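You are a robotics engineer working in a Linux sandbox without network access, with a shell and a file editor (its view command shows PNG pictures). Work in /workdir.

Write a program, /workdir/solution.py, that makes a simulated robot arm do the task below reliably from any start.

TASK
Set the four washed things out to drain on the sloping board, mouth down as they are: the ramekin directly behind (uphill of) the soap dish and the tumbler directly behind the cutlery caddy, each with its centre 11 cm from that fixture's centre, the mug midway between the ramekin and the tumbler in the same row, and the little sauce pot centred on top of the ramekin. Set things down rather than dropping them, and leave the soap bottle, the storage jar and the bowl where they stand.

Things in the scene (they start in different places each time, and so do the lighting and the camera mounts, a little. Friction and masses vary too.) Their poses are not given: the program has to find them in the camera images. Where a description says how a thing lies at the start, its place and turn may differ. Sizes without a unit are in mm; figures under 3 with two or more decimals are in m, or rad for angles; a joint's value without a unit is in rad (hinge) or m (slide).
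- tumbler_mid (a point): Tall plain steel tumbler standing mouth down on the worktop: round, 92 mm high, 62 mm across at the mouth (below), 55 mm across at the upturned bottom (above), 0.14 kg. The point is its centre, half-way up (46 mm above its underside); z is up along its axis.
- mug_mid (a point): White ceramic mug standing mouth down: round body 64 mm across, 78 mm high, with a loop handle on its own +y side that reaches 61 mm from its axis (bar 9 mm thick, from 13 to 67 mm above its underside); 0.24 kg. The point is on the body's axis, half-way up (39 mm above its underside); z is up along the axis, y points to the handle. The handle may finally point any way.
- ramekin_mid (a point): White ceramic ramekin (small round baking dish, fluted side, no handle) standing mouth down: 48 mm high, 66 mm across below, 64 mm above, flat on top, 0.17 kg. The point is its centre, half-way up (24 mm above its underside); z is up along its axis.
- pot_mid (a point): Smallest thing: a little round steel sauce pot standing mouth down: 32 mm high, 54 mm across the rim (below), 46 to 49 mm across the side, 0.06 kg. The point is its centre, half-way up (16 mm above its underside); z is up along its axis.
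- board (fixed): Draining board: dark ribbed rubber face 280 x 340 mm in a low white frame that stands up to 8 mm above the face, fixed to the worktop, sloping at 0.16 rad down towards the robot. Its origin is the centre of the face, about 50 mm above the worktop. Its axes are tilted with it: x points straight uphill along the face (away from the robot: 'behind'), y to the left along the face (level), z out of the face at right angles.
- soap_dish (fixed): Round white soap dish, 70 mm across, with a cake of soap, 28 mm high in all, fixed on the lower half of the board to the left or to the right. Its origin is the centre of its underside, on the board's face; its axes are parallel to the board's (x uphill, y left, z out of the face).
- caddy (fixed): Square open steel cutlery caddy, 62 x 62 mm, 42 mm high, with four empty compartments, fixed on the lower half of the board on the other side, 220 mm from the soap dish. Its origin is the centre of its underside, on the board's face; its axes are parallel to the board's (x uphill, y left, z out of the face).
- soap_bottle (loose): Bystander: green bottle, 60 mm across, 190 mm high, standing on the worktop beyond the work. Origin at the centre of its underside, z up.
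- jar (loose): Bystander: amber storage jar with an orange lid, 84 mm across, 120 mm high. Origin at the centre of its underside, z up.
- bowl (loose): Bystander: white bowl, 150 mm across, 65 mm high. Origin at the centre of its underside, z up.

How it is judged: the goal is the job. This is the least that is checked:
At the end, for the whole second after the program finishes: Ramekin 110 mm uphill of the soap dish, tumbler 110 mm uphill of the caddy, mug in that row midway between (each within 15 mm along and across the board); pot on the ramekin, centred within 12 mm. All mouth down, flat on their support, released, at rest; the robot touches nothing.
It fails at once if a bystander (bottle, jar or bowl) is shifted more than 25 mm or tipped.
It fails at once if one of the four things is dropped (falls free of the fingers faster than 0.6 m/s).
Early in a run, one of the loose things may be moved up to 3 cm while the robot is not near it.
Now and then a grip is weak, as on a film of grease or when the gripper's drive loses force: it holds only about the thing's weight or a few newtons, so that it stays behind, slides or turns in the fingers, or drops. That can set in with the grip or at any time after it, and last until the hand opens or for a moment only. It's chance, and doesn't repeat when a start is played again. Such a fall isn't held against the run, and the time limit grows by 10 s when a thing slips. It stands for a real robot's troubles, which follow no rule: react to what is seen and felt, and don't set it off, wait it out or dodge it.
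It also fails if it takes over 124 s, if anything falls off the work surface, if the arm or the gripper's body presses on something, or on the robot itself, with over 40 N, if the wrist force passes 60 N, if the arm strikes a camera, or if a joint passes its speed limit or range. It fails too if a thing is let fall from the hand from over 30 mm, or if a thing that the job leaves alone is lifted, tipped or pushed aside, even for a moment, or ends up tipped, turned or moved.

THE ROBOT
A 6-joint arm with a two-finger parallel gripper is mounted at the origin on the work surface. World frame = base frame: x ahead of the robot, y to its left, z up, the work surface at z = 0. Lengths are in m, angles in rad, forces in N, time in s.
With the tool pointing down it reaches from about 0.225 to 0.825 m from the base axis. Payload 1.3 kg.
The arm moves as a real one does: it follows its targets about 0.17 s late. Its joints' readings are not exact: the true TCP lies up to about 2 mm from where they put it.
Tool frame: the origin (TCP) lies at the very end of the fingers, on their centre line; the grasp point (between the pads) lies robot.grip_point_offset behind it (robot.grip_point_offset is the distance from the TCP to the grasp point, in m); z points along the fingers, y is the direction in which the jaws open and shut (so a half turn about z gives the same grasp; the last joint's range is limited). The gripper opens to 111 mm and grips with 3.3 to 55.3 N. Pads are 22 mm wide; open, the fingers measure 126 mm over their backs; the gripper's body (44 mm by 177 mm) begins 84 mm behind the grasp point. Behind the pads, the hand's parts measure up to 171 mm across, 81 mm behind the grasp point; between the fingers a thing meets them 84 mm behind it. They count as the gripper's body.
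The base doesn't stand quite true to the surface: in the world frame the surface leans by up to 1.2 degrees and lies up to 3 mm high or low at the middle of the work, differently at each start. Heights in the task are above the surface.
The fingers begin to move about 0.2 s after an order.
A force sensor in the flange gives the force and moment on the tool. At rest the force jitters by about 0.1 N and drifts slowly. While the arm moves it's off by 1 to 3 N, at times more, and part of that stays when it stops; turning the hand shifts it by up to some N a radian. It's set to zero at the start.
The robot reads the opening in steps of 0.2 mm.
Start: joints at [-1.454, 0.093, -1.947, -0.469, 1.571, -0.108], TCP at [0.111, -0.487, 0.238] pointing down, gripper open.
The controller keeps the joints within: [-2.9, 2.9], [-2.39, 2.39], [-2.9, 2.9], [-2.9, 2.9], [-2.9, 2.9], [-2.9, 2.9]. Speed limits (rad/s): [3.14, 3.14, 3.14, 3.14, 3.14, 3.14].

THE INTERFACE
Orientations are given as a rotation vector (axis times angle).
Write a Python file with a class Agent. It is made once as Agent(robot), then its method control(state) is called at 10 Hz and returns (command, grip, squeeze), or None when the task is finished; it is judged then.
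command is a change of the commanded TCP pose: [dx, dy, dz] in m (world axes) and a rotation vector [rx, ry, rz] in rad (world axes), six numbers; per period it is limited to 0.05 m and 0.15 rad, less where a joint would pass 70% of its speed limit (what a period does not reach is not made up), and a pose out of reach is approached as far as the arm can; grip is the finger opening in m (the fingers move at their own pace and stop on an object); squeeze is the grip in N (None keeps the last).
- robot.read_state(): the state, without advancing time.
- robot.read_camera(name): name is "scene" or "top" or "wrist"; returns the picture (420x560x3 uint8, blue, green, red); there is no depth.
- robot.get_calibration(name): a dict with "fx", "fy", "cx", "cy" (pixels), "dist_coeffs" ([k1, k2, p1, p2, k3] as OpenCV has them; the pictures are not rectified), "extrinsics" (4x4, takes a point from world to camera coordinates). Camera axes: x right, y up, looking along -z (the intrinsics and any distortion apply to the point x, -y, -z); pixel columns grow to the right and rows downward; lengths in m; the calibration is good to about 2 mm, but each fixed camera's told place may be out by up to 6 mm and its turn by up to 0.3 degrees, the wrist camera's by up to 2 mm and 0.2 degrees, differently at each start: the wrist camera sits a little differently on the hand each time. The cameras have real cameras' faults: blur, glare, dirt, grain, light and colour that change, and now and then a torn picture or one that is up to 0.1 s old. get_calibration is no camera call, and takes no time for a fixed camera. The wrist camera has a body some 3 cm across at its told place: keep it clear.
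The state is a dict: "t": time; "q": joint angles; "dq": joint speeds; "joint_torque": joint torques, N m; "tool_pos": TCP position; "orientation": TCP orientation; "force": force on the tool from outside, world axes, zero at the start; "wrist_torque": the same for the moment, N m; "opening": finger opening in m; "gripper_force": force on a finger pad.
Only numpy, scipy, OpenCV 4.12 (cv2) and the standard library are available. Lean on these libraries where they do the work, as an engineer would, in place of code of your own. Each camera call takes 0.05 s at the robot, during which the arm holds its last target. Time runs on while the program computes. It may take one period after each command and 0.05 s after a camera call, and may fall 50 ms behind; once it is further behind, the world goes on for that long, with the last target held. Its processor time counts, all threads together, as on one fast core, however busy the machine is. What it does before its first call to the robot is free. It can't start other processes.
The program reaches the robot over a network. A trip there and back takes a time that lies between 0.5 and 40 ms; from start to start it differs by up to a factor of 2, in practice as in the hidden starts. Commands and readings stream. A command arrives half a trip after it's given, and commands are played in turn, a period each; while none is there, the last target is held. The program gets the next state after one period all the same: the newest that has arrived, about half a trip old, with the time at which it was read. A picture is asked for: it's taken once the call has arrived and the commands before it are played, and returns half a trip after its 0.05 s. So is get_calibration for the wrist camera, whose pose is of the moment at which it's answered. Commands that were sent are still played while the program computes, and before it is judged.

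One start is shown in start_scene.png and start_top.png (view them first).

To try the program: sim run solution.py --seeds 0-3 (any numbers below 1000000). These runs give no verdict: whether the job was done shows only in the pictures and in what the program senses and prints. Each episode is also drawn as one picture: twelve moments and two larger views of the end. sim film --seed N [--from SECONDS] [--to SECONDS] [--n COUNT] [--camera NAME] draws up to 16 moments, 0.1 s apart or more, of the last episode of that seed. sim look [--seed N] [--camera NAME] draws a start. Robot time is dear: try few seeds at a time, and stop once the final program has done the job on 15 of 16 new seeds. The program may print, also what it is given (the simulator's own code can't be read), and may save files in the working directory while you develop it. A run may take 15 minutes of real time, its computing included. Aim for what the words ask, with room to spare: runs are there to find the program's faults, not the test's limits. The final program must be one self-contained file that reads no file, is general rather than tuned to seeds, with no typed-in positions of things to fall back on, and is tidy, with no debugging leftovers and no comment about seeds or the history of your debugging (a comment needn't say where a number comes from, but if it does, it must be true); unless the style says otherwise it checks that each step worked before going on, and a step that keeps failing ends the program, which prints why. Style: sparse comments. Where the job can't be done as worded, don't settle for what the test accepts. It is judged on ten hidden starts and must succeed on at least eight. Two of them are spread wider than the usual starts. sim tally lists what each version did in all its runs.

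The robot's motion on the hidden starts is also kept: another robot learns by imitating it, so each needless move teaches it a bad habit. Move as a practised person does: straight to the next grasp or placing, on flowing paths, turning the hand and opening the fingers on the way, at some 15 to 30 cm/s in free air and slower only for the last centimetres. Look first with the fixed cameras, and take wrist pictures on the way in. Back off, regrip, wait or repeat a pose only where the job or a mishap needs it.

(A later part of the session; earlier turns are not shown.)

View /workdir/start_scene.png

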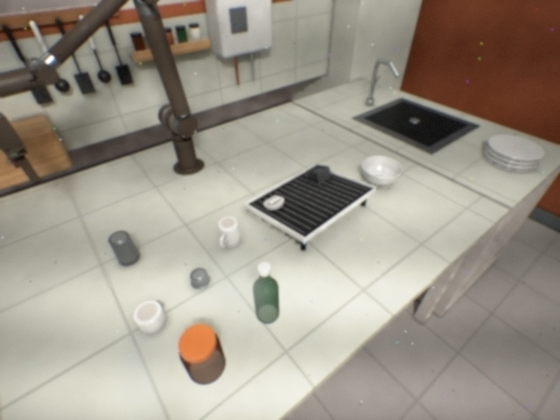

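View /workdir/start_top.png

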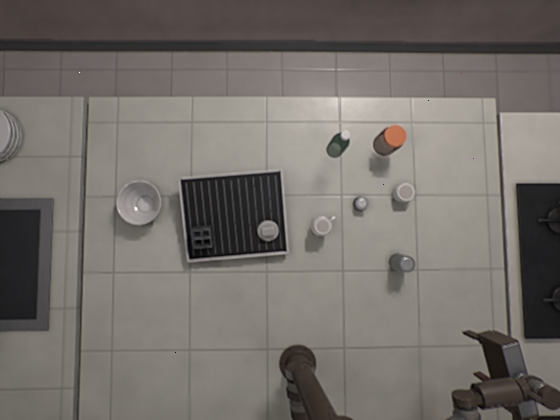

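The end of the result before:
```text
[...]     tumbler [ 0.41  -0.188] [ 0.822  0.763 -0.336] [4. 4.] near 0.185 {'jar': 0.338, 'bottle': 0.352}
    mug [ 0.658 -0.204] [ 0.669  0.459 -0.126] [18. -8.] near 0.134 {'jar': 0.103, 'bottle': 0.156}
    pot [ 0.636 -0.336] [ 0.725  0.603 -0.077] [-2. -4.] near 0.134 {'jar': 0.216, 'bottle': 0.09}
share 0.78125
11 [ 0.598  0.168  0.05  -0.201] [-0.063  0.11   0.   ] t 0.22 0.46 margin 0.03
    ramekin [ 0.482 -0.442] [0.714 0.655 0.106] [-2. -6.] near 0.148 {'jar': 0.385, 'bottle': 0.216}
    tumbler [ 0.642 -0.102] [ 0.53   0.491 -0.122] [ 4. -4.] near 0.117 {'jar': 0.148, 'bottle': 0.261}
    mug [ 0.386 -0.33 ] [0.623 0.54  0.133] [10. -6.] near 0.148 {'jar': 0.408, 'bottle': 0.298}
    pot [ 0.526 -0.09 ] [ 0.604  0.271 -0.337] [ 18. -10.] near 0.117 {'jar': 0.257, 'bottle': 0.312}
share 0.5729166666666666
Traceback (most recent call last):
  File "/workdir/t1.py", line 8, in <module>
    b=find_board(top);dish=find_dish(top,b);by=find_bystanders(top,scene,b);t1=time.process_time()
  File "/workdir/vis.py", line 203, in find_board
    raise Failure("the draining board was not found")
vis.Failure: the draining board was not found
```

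```bash
cd /workdir; cp vis.py p2.py; cat >> p2.py <<'E'

import pickle
def down(yaw): return Rotation.from_euler('ZX',[yaw,np.pi])
class Agent:
    def __init__(s,r): s.r=r; s.g=s.run(); s.log=[]; s.pics=[]
    def control(s,st):
        s.st=st
        c=next(s.g,None)
        if c is None: pickle.dump((s.log,s.pics),open('data/p2.pkl','wb'))
        return c
    def step(s,p,R):
        c=np.r_[p-s.p,(R*s.R.inv()).as_rotvec()]; s.p,s.R=p,R
        s.log.append((s.st,p,R.as_rotvec(),s.grip))
        return c,s.grip,25
    def pic(s,tag):
        t0=s.r.read_state(); im=s.r.read_camera('wrist');t1=s.r.read_state(); cal=s.r.get_calibration('wrist'); s.pics.append((tag,im,cal,t0,t1,s.r.read_state()))
    def go(s,p,R,T,every=0,wait=0):
        p0,R0=s.p,s.R;n=int(T*10);w=(R*R0.inv()).as_rotvec()
        for i in range(1,n+1):
            u=i/n;u=u*u*(3-2*u)
            if every and i%every==0: s.pic('mv')
            yield s.step(p0+(p-p0)*u,Rotation.from_rotvec(w*u)*R0)
        for i in range(wait): yield s.step(s.p,s.R)
    def run(s):
        s.p=s.st['tool_pos'];s.R=Rotation.from_rotvec(s.st['orientation']);s.grip=.11
        b=Board([0.534,0.221,0.05,-0.197])
        for n,xy in (('tumbler',(.444,-.366)),('mug',(.378,-.22)),('pot',(.55,-.212)),('ramekin',(.638,-.272))):
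            yield from s.go(np.array([*xy,.14]),down(-.3),1.5,3,5); s.pic(n)
        yield from s.go(np.array([.444,-.366,.14]),down(-.3),1.8,0,0)
        yield from s.go(np.array([.444,-.366,.045]),down(-.3),1.0,2,5);s.pic('open')
        s.grip=.0
        yield from s.go(s.p,s.R,1.5);s.pic('shut')
        yield from s.go(s.p+[0,0,.13],s.R,1.,0,3);s.pic('lift')
        Rb=Rotation.from_matrix(b.axes)*down(0.2)
        yield from s.go(b.world([.05,.11,.09]),Rb,3,3,4);s.pic('board')
        f0=s.st['force']
        for i in range(40):
            yield s.step(s.p-b.axes[:,2]*.002,s.R)
            if (s.st['force']-f0)[2]>4: break
        yield from s.go(s.p,s.R,.8);s.pic('down')
        s.grip=.09
        yield from s.go(s.p,s.R,.8)
        yield from s.go(s.p+b.axes[:,2]*.1,s.R,1,0,4);s.pic('after')
E
sim run p2.py --seeds 0; cat > a2.py <<'E'
import pickle,numpy as np,cv2
from scipy.spatial.transform import Rotation as R
np.set_printoptions(precision=1,suppress=True,linewidth=200,floatmode='fixed')
log,pics=pickle.load(open('data/p2.pkl','rb'))
for i,(s,p,r,g) in enumerate(log):
  if i<24 or i>95 or i%5==4: print('%.2f'%s['t'],p*1e3,(s['tool_pos']-p)*1e3,(R.from_rotvec(s['orientation'])*R.from_rotvec(r).inv()).as_rotvec()*1e3,'F',s['force'],g,'%.1f %.1f'%(s['opening']*1e3,s['gripper_force']))
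for tag,im,cal,a,b,c in pics:
    T=np.eye(4);T[:3,:3]=R.from_rotvec(c['orientation']).as_matrix();T[:3,3]=c['tool_pos']
    print(tag,'%.3f %.3f %.3f'%(a['t'],b['t'],c['t']),(np.linalg.inv(cal['extrinsics']@T))[:3,3]*1e3)
sel=[p[1] for p in pics if p[0]!='mv']+[pics[-8][1],pics[-7][1]]
cv2.imwrite('pics/z.png',np.vstack([np.hstack(sel[i*3:i*3+3]) for i in range(4)]))
E
python3 a2.py
```

View /workdir/pics/z.png

```text
seed 0: ran (28.67 s, 0.06 s of it while the program computed)
  peaks (forces smoothed over 0.04 s; joint_speed as a share of its limit): {'wrist_N': 16.34, 'joint_speed': 0.28}
seed 0 drawn, picture: /workdir/pics/film_17_0.png
1 run
0.00 [ 115.1 -481.5  227.4] [-4.2 -1.5  1.1] [  0.3   0.3 -13.3] F [0.0 0.0 0.0] 0.11 111.1 0.0
0.09 [ 127.1 -477.3  224.2] [-16.2  -4.6   2.7] [  5.9   1.6 -50.6] F [-0.5  0.3 -1.8] 0.11 111.1 0.0
0.19 [ 145.5 -470.8  219.3] [-34.6 -13.0   9.8] [  -1.9    3.6 -105.9] F [-0.8  0.2  0.3] 0.11 111.1 0.0
0.39 [ 169.3 -462.4  213.0] [-41.7 -19.3  18.5] [ -12.3  -12.5 -140.5] F [-1.3  0.0 -0.1] 0.11 109.9 0.0
0.49 [ 197.3 -452.6  205.5] [-60.5 -26.2  25.1] [ -16.4   -8.7 -195.9] F [-1.3  0.5 -0.6] 0.11 109.9 0.0
0.59 [ 228.2 -441.8  197.3] [-80.9 -32.6  30.2] [ -21.4    1.5 -248.4] F [-4.8 -0.2 -2.3] 0.11 109.9 0.0
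0.79 [ 260.8 -430.3  188.7] [-66.3 -27.3  31.9] [ -21.0  -16.6 -214.4] F [-1.9  1.5 -1.3] 0.11 109.9 0.0
0.89 [ 294.1 -418.6  179.8] [-92.6 -38.3  36.6] [ -31.3    1.9 -282.1] F [-8.8 -2.5 -2.0] 0.11 109.9 0.0
0.99 [ 326.7 -407.2  171.1] [-91.8 -38.0  37.8] [ -19.4  -16.7 -295.3] F [-3.0  0.7 -1.6] 0.11 109.9 0.0
1.19 [ 357.6 -396.3  162.9] [-69.8 -27.5  31.3] [ -13.0  -20.0 -221.8] F [-4.0  0.5 -1.2] 0.11 109.9 0.0
1.29 [ 385.6 -386.5  155.5] [-87.8 -34.9  31.5] [ -18.6   -4.4 -262.4] F [-10.1  -3.8  -1.1] 0.11 109.9 0.0
1.39 [ 409.4 -378.2  149.2] [-79.5 -29.5  29.5] [  -5.3  -15.8 -249.4] F [-5.5  0.2 -1.8] 0.11 109.9 0.0
1.59 [ 427.8 -371.7  144.3] [-50.7 -17.2  22.0] [  -1.7  -19.4 -150.7] F [-6.6 -0.2 -1.1] 0.11 109.9 0.0
1.69 [ 439.8 -367.5  141.1] [-49.0 -20.7  22.5] [  -7.3  -20.5 -146.2] F [-6.7 -1.9 -1.4] 0.11 109.9 0.0
1.79 [ 444.0 -366.0  140.0] [-37.8 -18.7  18.4] [ -12.0  -15.3 -106.1] F [-7.9 -1.8 -2.0] 0.11 109.9 0.0
1.99 [ 444.0 -366.0  140.0] [-5.9 -3.2 12.0] [ -3.7 -27.4 -18.6] F [-6.2 -1.2 -1.6] 0.11 109.9 0.0
2.09 [ 444.0 -366.0  140.0] [-5.3 -7.0 11.0] [-13.2 -20.0 -12.0] F [-7.6 -2.3 -1.9] 0.11 109.9 0.0
2.19 [ 444.0 -366.0  140.0] [-3.1 -6.9 10.3] [-11.9 -21.7  -7.0] F [-7.3 -2.0 -1.6] 0.11 109.9 0.0
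2.29 [ 444.0 -366.0  140.0] [-1.1 -5.6 10.1] [-10.3 -23.8  -3.0] F [-8.0 -1.4 -1.3] 0.11 109.9 0.0
2.39 [ 444.0 -366.0  140.0] [ 0.5 -4.1 10.1] [ -9.5 -24.8   0.3] F [-7.4 -2.4 -2.3] 0.11 109.9 0.0
2.49 [ 443.2 -364.1  140.0] [ 3.1 -4.2 10.0] [ -5.4 -28.9   2.5] F [-7.3 -2.7 -2.3] 0.11 109.9 0.0
2.70 [ 440.8 -358.9  140.0] [  4.4 -10.6  10.0] [ -9.2 -25.1   1.7] F [-6.6 -1.9 -1.8] 0.11 109.9 0.0
2.80 [ 437.1 -350.8  140.0] [  8.6 -18.6  10.2] [ -9.3 -26.6   2.2] F [-6.5 -2.1 -1.7] 0.11 109.9 0.0
3.01 [ 432.4 -340.4  140.0] [ 10.0 -25.7   7.6] [ -6.4 -23.7  -2.1] F [-6.9 -2.6 -1.5] 0.11 109.9 0.0
3.11 [ 426.9 -328.1  140.0] [ 12.8 -34.2   8.5] [ -7.5 -24.9  -4.1] F [-5.7 -2.0 -1.5] 0.11 109.9 0.0
3.83 [ 395.1 -257.9  140.0] [ 17.5 -32.8  10.6] [  1.2 -36.1   0.8] F [-5.0 -1.2 -1.2] 0.11 109.9 0.0
4.43 [ 378.0 -220.0  140.0] [  6.9 -18.6  10.2] [ -7.8 -27.1  -1.9] F [-6.8 -1.8 -1.2] 0.11 109.9 0.0
5.04 [ 378.0 -220.0  140.0] [ 0.3 -4.9 10.0] [ -9.6 -25.2  -1.4] F [-7.1 -2.7 -1.6] 0.11 109.9 0.0
5.74 [ 422.6 -217.9  140.0] [-33.0  -6.1  11.0] [-13.0 -27.0  -1.6] F [-7.5 -2.3 -0.5] 0.11 109.9 0.0
6.44 [ 505.4 -214.1  140.0] [-35.2  -3.7  10.0] [  2.2 -32.7  -0.4] F [-6.8 -0.1 -1.7] 0.11 109.9 0.0
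7.04 [ 550.0 -212.0  140.0] [-16.3  -5.8   9.9] [ -8.0 -26.1  -2.4] F [-7.3 -2.3 -0.6] 0.11 109.9 0.0
7.65 [ 550.0 -212.0  140.0] [ 0.5 -4.4 10.0] [ -7.8 -26.5  -1.5] F [-6.5 -2.1 -1.4] 0.11 109.9 0.0
8.37 [ 572.8 -227.6  140.0] [-15.7   7.8   9.9] [ -7.9 -26.1  -0.5] F [-7.6 -2.6 -1.5] 0.11 109.9 0.0
9.08 [ 615.2 -256.4  140.0] [-18.4   8.2   9.8] [ -8.6 -25.8  -1.5] F [-8.5 -2.1 -1.0] 0.11 109.9 0.0
9.69 [ 638.0 -272.0  140.0] [-7.8  1.4  9.9] [ -7.8 -26.4  -1.3] F [-6.7 -2.2 -1.5] 0.11 109.9 0.0
10.30 [ 638.0 -272.0  140.0] [ 0.5 -4.4 10.0] [ -8.1 -26.4  -1.3] F [-7.1 -2.0 -0.9] 0.11 109.9 0.0
10.90 [ 601.4 -289.7  140.0] [29.1  8.8  5.6] [ -4.0 -20.4  -0.9] F [-5.7 -1.8 -2.1] 0.11 109.9 0.0
11.40 [ 524.9 -326.8  140.0] [45.7 16.3  9.8] [ -9.1 -25.0  -1.9] F [-6.4 -2.4 -1.5] 0.11 109.9 0.0
11.90 [ 458.4 -359.0  140.0] [34.1 10.5 10.3] [-12.3 -23.3  -2.3] F [-5.6 -2.3 -1.6] 0.11 109.9 0.0
12.10 [ 445.7 -365.2  140.0] [21.4  4.6 10.3] [-12.4 -22.8  -2.6] F [-6.8 -2.2 -1.6] 0.11 109.9 0.0
12.20 [ 444.0 -366.0  140.0] [13.7  1.1 10.2] [-11.0 -24.0  -2.7] F [-6.6 -1.8 -0.5] 0.11 109.9 0.0
12.30 [ 444.0 -366.0  137.3] [ 6.5 -2.5 12.9] [-10.0 -24.8  -3.6] F [-7.1 -1.4 -1.7] 0.11 109.9 0.0
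12.40 [ 444.0 -366.0  130.1] [ 1.5 -5.4 20.0] [ -9.5 -25.5  -5.8] F [-7.5 -1.7 -1.7] 0.11 109.9 0.0
12.60 [ 444.0 -366.0  119.5] [-0.3 -5.9 29.4] [ -9.9 -27.6  -4.5] F [-6.1 -1.7 -0.9] 0.11 109.9 0.0
12.70 [ 444.0 -366.0  106.6] [ 1.5 -4.6 42.1] [-14.4 -32.0  -0.2] F [-7.2 -2.0 -0.8] 0.11 109.9 0.0
12.90 [ 444.0 -366.0   92.5] [ 1.0 -3.3 41.3] [-12.8 -25.2   2.3] F [-8.2 -2.7 -1.4] 0.11 109.9 0.0
13.00 [ 444.0 -366.0   78.4] [ 3.2 -3.1 48.8] [-10.1 -33.0   2.5] F [-6.3 -2.1  0.2] 0.11 109.9 0.0
13.20 [ 444.0 -366.0   65.5] [ 1.3 -2.8 40.2] [ -7.0 -25.4   1.5] F [-7.1 -2.0 -0.8] 0.11 109.9 0.0
13.30 [ 444.0 -366.0   54.9] [ 1.7 -4.8 43.9] [-12.4 -27.6   0.6] F [-6.6 -2.5 -0.8] 0.11 109.9 0.0
13.51 [ 444.0 -366.0   47.7] [ 0.0 -4.3 30.4] [ -8.9 -23.2  -0.7] F [-7.3 -1.4 -0.9] 0.11 109.9 0.0
13.61 [ 444.0 -366.0   45.0] [ 1.1 -5.2 27.8] [-11.3 -27.1  -0.9] F [-6.7 -2.0 -0.5] 0.11 109.9 0.0
13.82 [ 444.0 -366.0   45.0] [ 0.2 -4.4 14.2] [ -7.8 -25.1  -1.4] F [-6.9 -2.2 -1.0] 0.11 109.9 0.0
13.92 [ 444.0 -366.0   45.0] [ 0.7 -4.7 12.4] [ -8.9 -26.6  -1.4] F [-7.7 -2.2 -0.8] 0.11 109.9 0.0
14.02 [ 444.0 -366.0   45.0] [ 0.5 -4.5 10.7] [ -8.2 -26.1  -1.4] F [-7.1 -1.6 -0.8] 0.11 109.9 0.0
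14.12 [ 444.0 -366.0   45.0] [ 0.6 -4.6 10.4] [ -8.6 -26.6  -1.4] F [-7.0 -2.0 -0.6] 0.11 109.9 0.0
14.22 [ 444.0 -366.0   45.0] [ 0.6 -4.6 10.2] [ -8.4 -26.6  -1.4] F [-7.3 -1.8 -0.6] 0.11 109.9 0.0
14.32 [ 444.0 -366.0   45.0] [ 0.6 -4.5 10.2] [ -8.4 -26.6  -1.3] F [-7.5 -1.5 -0.5] 0.0 109.9 0.0
14.53 [ 444.0 -366.0   45.0] [ 0.6 -4.5 10.1] [ -8.2 -26.5  -1.4] F [-7.5 -1.9 -0.4] 0.0 109.9 0.0
14.62 [ 444.0 -366.0   45.0] [ 0.6 -4.5 10.0] [ -8.2 -26.4  -1.3] F [-7.2 -2.2 -1.0] 0.0 109.9 0.0
14.72 [ 444.0 -366.0   45.0] [ 0.6 -4.5 10.0] [ -8.2 -26.4  -1.4] F [-7.3 -2.0 -0.9] 0.0 103.5 0.0
14.82 [ 444.0 -366.0   45.0] [ 0.5 -4.5 10.0] [ -8.2 -26.4  -1.4] F [-7.1 -1.8 -0.7] 0.0 89.0 0.0
14.93 [ 444.0 -366.0   45.0] [ 2.5 -2.4 10.0] [  0.9 -35.1  -1.1] F [-6.6 -2.2 -2.0] 0.0 73.1 0.0
15.03 [ 444.0 -366.0   45.0] [ 2.3 -2.7 10.1] [  0.1 -34.7  -1.4] F [-7.4 -2.1 -1.1] 0.0 57.3 0.1
15.12 [ 444.0 -366.0   45.0] [ 1.8 -3.4 10.1] [ -3.3 -31.7  -1.5] F [-7.6 -2.4 -0.4] 0.0 56.2 25.0
15.22 [ 444.0 -366.0   45.0] [ 1.7 -3.4 10.1] [ -3.3 -31.8  -1.5] F [-7.6 -2.5 -0.0] 0.0 56.2 25.0
15.32 [ 444.0 -366.0   45.0] [ 1.7 -3.4 10.1] [ -3.2 -31.8  -1.5] F [-7.3 -2.6 -0.5] 0.0 56.2 25.0
15.43 [ 444.0 -366.0   45.0] [ 1.7 -3.4 10.1] [ -3.2 -31.8  -1.5] F [-7.2 -2.8 -0.4] 0.0 56.2 25.0
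15.53 [ 444.0 -366.0   45.0] [ 1.7 -3.4 10.1] [ -3.2 -31.8  -1.5] F [-7.6 -2.8 -0.9] 0.0 56.2 25.0
15.62 [ 444.0 -366.0   45.0] [ 1.7 -3.4 10.1] [ -3.2 -31.8  -1.5] F [-7.0 -2.5 -0.8] 0.0 56.2 25.0
15.72 [ 444.0 -366.0   45.0] [ 1.8 -3.4 10.1] [ -3.3 -31.8  -1.5] F [-7.2 -2.8 -0.7] 0.0 56.2 25.0
15.82 [ 444.0 -366.0   45.0] [ 1.8 -3.4 10.1] [ -3.3 -31.8  -1.5] F [-7.2 -2.7 -1.0] 0.0 56.2 25.0
15.93 [ 444.0 -366.0   48.6] [ 1.7 -3.4  6.5] [ -3.3 -31.8  -1.5] F [-7.2 -2.5 -1.0] 0.0 56.2 25.0
16.13 [ 444.0 -366.0   58.5] [ 1.7 -3.4 -3.4] [ -3.3 -31.8  -1.5] F [-7.3 -2.6 -0.7] 0.0 56.2 25.0
16.23 [ 444.0 -366.0   73.1] [  1.7  -3.4 -17.9] [ -3.1 -31.4  -1.5] F [-6.9 -2.4 -0.0] 0.0 56.2 25.0
16.33 [ 444.0 -366.0   90.8] [ -1.0  -0.9 -35.3] [  6.3 -21.6  -2.6] F [-7.2 -2.1 -2.8] 0.0 56.2 25.0
16.43 [ 444.0 -366.0  110.0] [ -3.4  -0.2 -46.0] [  6.2 -13.9  -2.3] F [-7.3 -2.9 -3.1] 0.0 56.2 25.0
16.53 [ 444.0 -366.0  129.2] [ -3.5  -2.3 -49.4] [ -1.6 -11.7  -2.3] F [-7.4 -1.7 -2.5] 0.0 56.2 25.0
16.63 [ 444.0 -366.0  146.9] [ -3.2  -2.2 -49.9] [ -1.0 -12.3  -2.1] F [-7.0 -1.3 -3.4] 0.0 56.2 25.0
16.73 [ 444.0 -366.0  161.5] [ -2.9  -2.4 -45.7] [ -1.3 -13.2  -2.2] F [-6.7 -1.2 -2.0] 0.0 56.2 25.0
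16.83 [ 444.0 -366.0  171.4] [ -2.7  -2.7 -37.1] [ -1.9 -13.6  -2.2] F [-6.9 -1.5 -2.4] 0.0 56.2 25.0
16.93 [ 444.0 -366.0  175.0] [ -2.5  -2.9 -24.0] [ -2.4 -14.2  -2.2] F [-6.6 -2.7 -3.1] 0.0 56.2 25.0
17.03 [ 444.0 -366.0  175.0] [ -2.4  -3.0 -10.5] [ -3.0 -14.8  -2.2] F [-7.1 -1.7 -1.2] 0.0 56.2 25.0
17.13 [ 444.0 -366.0  175.0] [-2.2 -3.2 -1.4] [ -3.8 -15.5  -2.2] F [-7.2 -1.9 -2.0] 0.0 56.2 25.0
17.23 [ 444.0 -366.0  175.0] [-1.3 -3.8  4.4] [ -5.7 -19.1  -1.8] F [-7.0 -2.8 -2.2] 0.0 56.2 25.0
17.33 [ 444.5 -363.8  174.9] [-1.2 -6.1  6.8] [ -5.8 -20.6  -2.5] F [-6.9 -2.3 -3.4] 0.0 56.2 25.0
17.54 [ 445.9 -357.2  174.6] [ -1.9 -13.0   9.3] [ -6.6 -22.3  -5.4] F [-7.2 -2.9 -3.3] 0.0 56.2 25.0
17.64 [ 448.1 -346.7  174.2] [ -4.0 -23.4  10.4] [ -6.1 -21.1 -10.0] F [-7.1 -2.7 -4.3] 0.0 56.2 25.0
17.85 [ 451.1 -332.6  173.6] [ -5.2 -34.5  14.1] [ -9.7 -24.5 -17.6] F [-6.8 -1.7 -3.3] 0.0 56.2 25.0
17.95 [ 454.8 -315.0  172.9] [ -9.0 -46.3  13.1] [ -6.5 -19.6 -24.6] F [-6.8 -2.1 -1.9] 0.0 56.2 25.0
18.05 [ 459.2 -294.4  172.1] [-12.7 -58.0  12.9] [ -7.0 -15.1 -32.2] F [-8.3 -3.8 -2.3] 0.0 56.2 25.0
18.26 [ 464.1 -271.1  171.1] [ -3.9 -45.0  12.5] [ 11.6 -29.2 -11.7] F [-5.1  0.2 -2.5] 0.0 56.2 25.0
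18.36 [ 469.6 -245.3  170.1] [-12.2 -66.5  13.0] [ -1.3 -15.1 -28.6] F [-7.1 -2.6 -1.4] 0.0 56.2 25.0
18.46 [ 475.5 -217.4  168.9] [-16.2 -78.8  13.1] [ -2.3 -10.4 -40.6] F [-7.5 -3.1 -2.7] 0.0 56.2 25.0
18.66 [ 481.8 -187.6  167.7] [ -9.5 -63.2  13.0] [  8.9 -19.9 -21.9] F [-5.3 -1.0 -3.7] 0.0 56.2 25.0
18.76 [ 488.5 -156.3  166.4] [-18.1 -88.6  13.8] [ -3.5  -9.1 -46.9] F [-7.1 -4.3 -2.0] 0.0 56.2 25.0
18.86 [ 495.3 -123.8  165.1] [-17.4 -92.9  14.0] [  8.4 -13.1 -49.8] F [-6.0 -0.6 -2.8] 0.0 56.2 25.0
19.06 [502.4 -90.4 163.7] [-13.8 -75.8  13.4] [  5.6 -13.4 -31.5] F [-7.3 -3.1 -2.9] 0.0 56.2 25.0
19.16 [509.7 -56.3 162.3] [ -20.5 -102.0   14.3] [-13.9  -3.1 -55.5] F [-10.0  -7.9  -2.3] 0.0 56.2 25.0
19.26 [516.9 -22.0 160.9] [ -18.7 -100.9   14.5] [  7.3  -9.2 -50.5] F [-8.5 -3.2 -3.5] 0.0 56.2 25.0
19.46 [524.2  12.4 159.5] [-14.9 -80.1  16.0] [  6.2 -16.3 -32.4] F [-7.9 -2.9 -2.9] 0.0 56.2 25.0
19.56 [531.4  46.4 158.1] [ -19.1 -104.8   18.8] [-16.5 -14.4 -55.6] F [-7.0 -9.2 -2.4] 0.0 56.2 25.0
19.66 [538.5  79.8 156.7] [ -21.3 -100.3   16.4] [ 11.9 -11.0 -50.6] F [-8.5 -1.3 -3.7] 0.0 56.2 25.0
19.86 [545.4 112.4 155.4] [-19.0 -77.2  14.7] [ 11.1 -11.9 -32.7] F [-8.3 -3.4 -3.4] 0.0 56.2 25.0
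19.96 [552.1 143.6 154.1] [-20.6 -98.8  15.2] [ -8.9  -9.9 -53.0] F [-7.7 -7.6 -2.6] 0.0 56.2 25.0
20.06 [558.4 173.4 152.9] [-20.5 -94.2  15.5] [ 13.2  -8.9 -48.1] F [-7.1 -2.8 -4.5] 0.0 56.2 25.0
20.26 [564.3 201.3 151.8] [-17.5 -68.6  14.5] [ 11.5 -12.5 -28.3] F [-8.2 -3.3 -3.5] 0.0 56.2 25.0
20.36 [569.8 227.1 150.7] [-15.5 -85.9  15.2] [ -1.6 -15.8 -47.2] F [-8.4 -5.8 -4.3] 0.0 56.2 25.0
20.46 [574.7 250.5 149.7] [-14.9 -80.1  15.7] [ 14.6 -15.8 -43.2] F [-8.2 -2.0 -3.4] 0.0 56.2 25.0
20.67 [579.1 271.1 148.9] [-12.3 -54.2  14.3] [  7.7 -19.7 -22.8] F [-8.0 -3.7 -4.0] 0.0 56.2 25.0
20.77 [582.8 288.6 148.2] [ -9.4 -64.3  13.6] [  5.5 -18.1 -36.5] F [-8.2 -4.7 -4.0] 0.0 56.2 25.0
20.87 [585.8 302.8 147.6] [ -8.0 -58.5  13.1] [  8.1 -18.0 -33.1] F [-7.5 -3.2 -3.8] 0.0 56.2 25.0
21.07 [588.0 313.3 147.2] [ -7.2 -32.1  11.7] [  4.9 -21.2 -11.3] F [-7.8 -3.6 -3.6] 0.0 56.2 25.0
21.18 [589.4 319.8 146.9] [ -3.4 -35.4  11.4] [  2.6 -22.2 -20.2] F [-8.6 -4.0 -3.2] 0.0 56.2 25.0
21.27 [589.9 322.0 146.8] [  0.2 -30.0  11.2] [ -9.6 -29.2 -18.9] F [-7.4 -4.1 -3.7] 0.0 56.2 25.0
21.48 [589.9 322.0 146.8] [-3.7 -2.5 10.0] [  5.6 -24.2   7.1] F [-8.8 -2.5 -3.7] 0.0 56.2 25.0
21.58 [589.9 322.0 146.8] [-0.7 -4.9 10.0] [  0.3 -27.2   1.2] F [-7.8 -4.3 -4.1] 0.0 56.2 25.0
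21.68 [589.9 322.0 146.8] [ 0.9 -5.9 10.0] [  1.3 -27.1  -2.5] F [-7.8 -3.2 -4.4] 0.0 56.2 25.0
21.78 [589.9 322.0 146.8] [ 1.1 -5.8 10.0] [  0.5 -27.5  -2.6] F [-7.3 -3.2 -3.7] 0.0 56.2 25.0
21.88 [590.2 322.0 144.8] [ 0.4 -4.8 12.0] [  1.0 -27.3  -1.3] F [-7.8 -3.8 -2.8] 0.0 56.2 25.0
22.09 [590.5 321.9 142.9] [-1.4 -1.8 13.9] [  1.1 -27.3   3.6] F [-8.1 -3.7 -3.4] 0.0 56.2 25.0
22.19 [590.8 321.8 140.9] [-1.2 -2.9 15.1] [ -0.6 -26.7   2.0] F [-7.4 -3.8 -3.8] 0.0 56.2 25.0
22.29 [591.1 321.8 138.9] [-1.3 -2.8 15.2] [ -0.9 -25.2   1.8] F [-7.9 -3.8 -3.8] 0.0 56.2 25.0
22.39 [591.4 321.7 136.9] [-1.0 -1.6 16.4] [  0.4 -28.2   3.0] F [-7.9 -3.7 -3.4] 0.0 56.2 25.0
22.49 [591.8 321.6 135.0] [-0.5 -1.4 17.0] [  1.1 -29.7   2.6] F [-8.0 -3.9 -3.7] 0.0 56.2 25.0
22.59 [592.1 321.6 133.0] [ 0.4 -1.7 17.7] [  2.0 -31.4   1.9] F [-8.2 -4.0 -3.0] 0.0 56.2 25.0
22.69 [592.4 321.5 131.0] [ 1.0 -2.4 18.0] [  2.1 -32.3   0.9] F [-8.0 -4.0 -3.4] 0.0 56.2 25.0
22.79 [592.7 321.5 129.0] [ 0.5 -3.3 16.9] [  1.0 -30.0   0.1] F [-7.5 -3.2 -3.5] 0.0 56.2 25.0
22.89 [593.0 321.4 127.1] [ 0.2 -3.9 16.3] [  0.5 -29.1  -0.4] F [-7.4 -2.9 -2.9] 0.0 56.2 25.0
22.99 [593.3 321.3 125.1] [ 0.1 -4.2 16.1] [  0.2 -28.6  -0.6] F [-8.0 -4.2 -2.9] 0.0 56.2 25.0
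23.09 [593.6 321.3 123.1] [-0.0 -4.3 15.9] [  0.1 -28.3  -0.7] F [-7.6 -4.6 -3.0] 0.0 56.2 25.0
23.19 [593.9 321.2 121.1] [-0.2 -4.3 15.8] [  0.3 -27.9  -0.7] F [-8.8 -3.5 -3.5] 0.0 56.2 25.0
23.29 [594.3 321.1 119.2] [-0.2 -4.3 15.7] [  0.3 -27.8  -0.6] F [-7.9 -3.2 -3.3] 0.0 56.2 25.0
23.39 [594.6 321.1 117.2] [-0.3 -4.3 15.7] [  0.3 -27.7  -0.5] F [-8.2 -3.7 -3.6] 0.0 56.2 25.0
23.49 [594.9 321.0 115.2] [-0.3 -4.3 15.7] [  0.3 -27.7  -0.5] F [-7.6 -3.0 -2.9] 0.0 56.2 25.0
23.59 [595.2 321.0 113.3] [-0.3 -4.3 15.6] [  0.3 -27.7  -0.5] F [-6.9 -4.5 -3.2] 0.0 56.2 25.0
23.69 [595.5 320.9 111.3] [-0.3 -4.3 15.6] [  0.3 -27.7  -0.5] F [-9.0 -4.6 -2.5] 0.0 56.2 25.0
23.79 [595.8 320.8 109.3] [-0.3 -4.3 15.6] [  0.3 -27.7  -0.5] F [-7.8 -3.8 -3.2] 0.0 56.2 25.0
23.89 [596.1 320.8 107.3] [-0.3 -4.3 15.6] [  0.3 -27.6  -0.4] F [-7.7 -3.9 -3.9] 0.0 56.2 25.0
23.99 [596.4 320.7 105.4] [-0.2 -4.3 16.1] [  0.2 -28.7   0.4] F [-9.3 -4.6 -2.2] 0.0 56.2 25.0
24.09 [596.4 320.7 105.4] [ 1.0 -3.8 16.2] [  1.3 -32.9   1.8] F [-10.9  -5.6   1.9] 0.0 56.2 25.1
24.19 [596.4 320.7 105.4] [ 1.8 -3.7 16.5] [  0.6 -37.3   1.6] F [-16.1  -7.2   8.3] 0.0 56.2 25.2
24.29 [596.4 320.7 105.4] [ 2.3 -3.7 16.8] [  0.8 -39.5   0.7] F [-17.5  -7.9   9.9] 0.0 56.2 25.3
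24.39 [596.4 320.7 105.4] [ 2.4 -3.7 16.8] [  0.6 -40.4   0.4] F [-18.0  -7.9  10.7] 0.0 56.2 25.3
24.49 [596.4 320.7 105.4] [ 2.5 -3.6 16.8] [  0.6 -40.7   0.3] F [-18.1  -7.9  10.7] 0.0 56.2 25.3
24.59 [596.4 320.7 105.4] [ 2.5 -3.6 16.9] [  0.6 -40.7   0.3] F [-18.2  -7.8  11.3] 0.0 56.2 25.3
24.69 [596.4 320.7 105.4] [ 2.5 -3.6 16.9] [  0.7 -40.8   0.2] F [-18.5  -7.7  10.8] 0.0 56.2 25.3
24.79 [596.4 320.7 105.4] [ 2.5 -3.6 16.9] [  0.7 -40.7   0.2] F [-18.6  -7.8  10.8] 0.0 56.2 25.3
24.89 [596.4 320.7 105.4] [ 2.5 -3.6 16.9] [  0.7 -40.8   0.2] F [-18.5  -7.5  10.6] 0.09 56.2 25.3
25.10 [596.4 320.7 105.4] [ 2.5 -3.6 16.9] [  0.7 -40.8   0.2] F [-18.8  -8.0  10.7] 0.09 56.2 25.3
25.20 [596.4 320.7 105.4] [ 2.5 -3.6 16.8] [  0.7 -40.8   0.2] F [-18.5  -7.6  10.6] 0.09 56.2 25.3
25.30 [596.4 320.7 105.4] [ 1.4 -4.5 12.0] [  1.0 -31.7  -1.0] F [-9.1 -4.7 -3.3] 0.09 62.7 0.0
25.40 [596.4 320.7 105.4] [ 1.4 -5.2 10.3] [  0.8 -29.8  -2.0] F [-6.9 -4.8 -1.8] 0.09 77.4 0.0
25.50 [596.4 320.7 105.4] [ 0.9 -5.0  9.6] [  0.3 -28.2  -1.4] F [-7.9 -4.0 -2.2] 0.09 88.1 0.0
25.60 [596.4 320.7 105.4] [ 0.8 -4.2 10.0] [  1.6 -28.8  -0.6] F [-7.6 -4.3 -2.1] 0.09 89.9 0.0
25.70 [596.4 320.7 105.4] [ 0.9 -4.5  9.8] [  1.7 -28.4  -1.1] F [-8.0 -4.1 -1.4] 0.09 89.9 0.0
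25.80 [596.0 320.8 108.1] [ 1.0 -4.6  6.8] [  1.2 -27.3  -0.8] F [-8.6 -3.8 -2.3] 0.09 90.1 0.0
25.90 [594.8 321.0 115.6] [ 2.2 -4.8 -0.6] [  1.1 -27.5  -0.8] F [-7.9 -3.6 -2.1] 0.09 90.1 0.0
26.00 [593.1 321.4 126.7] [  3.3  -5.7 -12.5] [ -1.0 -23.9  -1.1] F [-7.6 -3.8 -1.4] 0.09 90.1 0.0
26.10 [590.9 321.8 140.1] [  3.3  -6.9 -27.1] [ -5.0 -15.0  -0.7] F [-7.6 -4.2 -2.3] 0.09 90.1 0.0
26.20 [588.6 322.3 154.7] [  4.1  -8.3 -34.5] [ -5.7 -13.8  -1.6] F [-8.3 -4.8 -3.8] 0.09 90.1 0.0
26.30 [586.3 322.7 169.3] [  5.3  -9.2 -36.3] [ -5.1 -16.3  -3.3] F [-7.4 -4.0 -4.0] 0.09 90.1 0.0
26.40 [584.2 323.2 182.8] [  6.6  -8.4 -33.3] [ -2.3 -21.9  -3.4] F [-7.8 -4.5 -2.4] 0.09 90.1 0.0
26.50 [582.4 323.5 193.8] [  6.1  -7.9 -29.7] [ -1.6 -22.6  -2.8] F [-8.4 -3.4 -2.0] 0.09 90.1 0.0
26.60 [581.3 323.7 201.3] [  5.2  -7.7 -23.1] [ -1.6 -23.2  -2.9] F [-8.3 -4.2 -2.8] 0.09 90.1 0.0
26.70 [580.8 323.8 204.1] [  3.7  -7.3 -12.9] [ -1.3 -23.8  -2.8] F [-8.1 -3.4 -2.8] 0.09 90.1 0.0
26.80 [580.8 323.8 204.1] [ 2.3 -6.5 -2.1] [ -0.7 -25.2  -2.5] F [-8.0 -4.2 -2.2] 0.09 90.1 0.0
26.90 [580.8 323.8 204.1] [ 1.4 -5.6  5.3] [  0.1 -27.0  -1.8] F [-8.2 -4.2 -2.5] 0.09 90.1 0.0
27.00 [580.8 323.8 204.1] [ 0.8 -5.1  8.1] [  0.0 -26.8  -1.2] F [-8.2 -3.3 -2.2] 0.09 90.1 0.0
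27.10 [580.8 323.8 204.1] [ 0.4 -4.9  8.7] [ -0.4 -26.0  -0.8] F [-7.0 -3.7 -3.1] 0.09 90.1 0.0
mv 0.192 0.267 0.292 [  75.6  -22.4 -164.9]
mv 0.592 0.667 0.692 [  75.6  -22.4 -164.9]
mv 0.992 1.067 1.092 [  75.6  -22.4 -164.9]
mv 1.392 1.467 1.492 [  75.6  -22.4 -164.9]
mv 1.792 1.867 1.892 [  75.6  -22.4 -164.9]
tumbler 2.492 2.567 2.600 [  75.6  -22.4 -164.9]
mv 2.800 2.883 2.908 [  75.8  -22.3 -165.1]
mv 3.208 3.292 3.317 [  76.1  -21.6 -164.8]
mv 3.617 3.700 3.725 [  76.3  -21.4 -164.8]
mv 4.025 4.108 4.133 [  76.2  -21.5 -164.9]
mv 4.433 4.517 4.542 [  75.9  -21.9 -164.9]
mug 5.142 5.217 5.242 [  75.6  -22.4 -164.9]
mv 5.442 5.517 5.542 [  75.6  -22.4 -164.9]
mv 5.842 5.917 5.942 [  75.6  -22.4 -164.9]
mv 6.242 6.317 6.342 [  75.6  -22.4 -164.9]
mv 6.642 6.717 6.742 [  75.6  -22.4 -164.9]
mv 7.042 7.117 7.150 [  75.1  -22.1 -164.9]
pot 7.750 7.833 7.858 [  75.6  -22.4 -164.9]
mv 8.058 8.142 8.167 [  75.4  -22.4 -164.9]
mv 8.467 8.550 8.575 [  75.0  -22.6 -164.9]
mv 8.875 8.958 8.983 [  74.9  -22.6 -164.9]
mv 9.283 9.367 9.392 [  74.9  -22.6 -164.9]
mv 9.692 9.775 9.800 [  75.6  -22.4 -164.9]
ramekin 10.400 10.475 10.500 [  75.6  -22.4 -164.9]
mv 12.400 12.475 12.500 [  75.6  -22.4 -164.9]
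mv 12.700 12.775 12.800 [  75.6  -22.4 -164.9]
mv 13.000 13.075 13.100 [  75.6  -22.4 -164.9]
mv 13.300 13.375 13.408 [  75.6  -22.4 -165.9]
mv 13.608 13.692 13.717 [  75.6  -22.4 -165.5]
open 14.317 14.400 14.425 [  75.6  -22.4 -164.9]
shut 15.925 16.008 16.033 [  75.6  -22.4 -164.9]
lift 17.333 17.417 17.442 [  75.5  -22.4 -164.8]
mv 17.642 17.725 17.750 [  75.5  -22.2 -164.6]
mv 18.050 18.133 18.158 [  75.6  -22.4 -164.9]
mv 18.458 18.533 18.558 [  75.6  -22.4 -164.9]
mv 18.858 18.933 18.958 [  75.6  -22.4 -164.9]
mv 19.258 19.333 19.358 [  75.6  -22.4 -164.9]
mv 19.658 19.733 19.758 [  75.6  -22.4 -164.9]
mv 20.058 20.133 20.158 [  75.6  -22.4 -164.9]
mv 20.458 20.542 20.567 [  75.6  -19.8 -164.9]
mv 20.867 20.950 20.975 [  75.7  -20.4 -164.9]
mv 21.275 21.358 21.383 [  75.8  -21.3 -164.8]
board 21.883 21.967 21.992 [  75.6  -22.2 -164.8]
down 24.892 24.975 25.000 [  75.6  -22.4 -164.9]
after 27.200 27.283 27.308 [  75.6  -22.4 -164.8]
```

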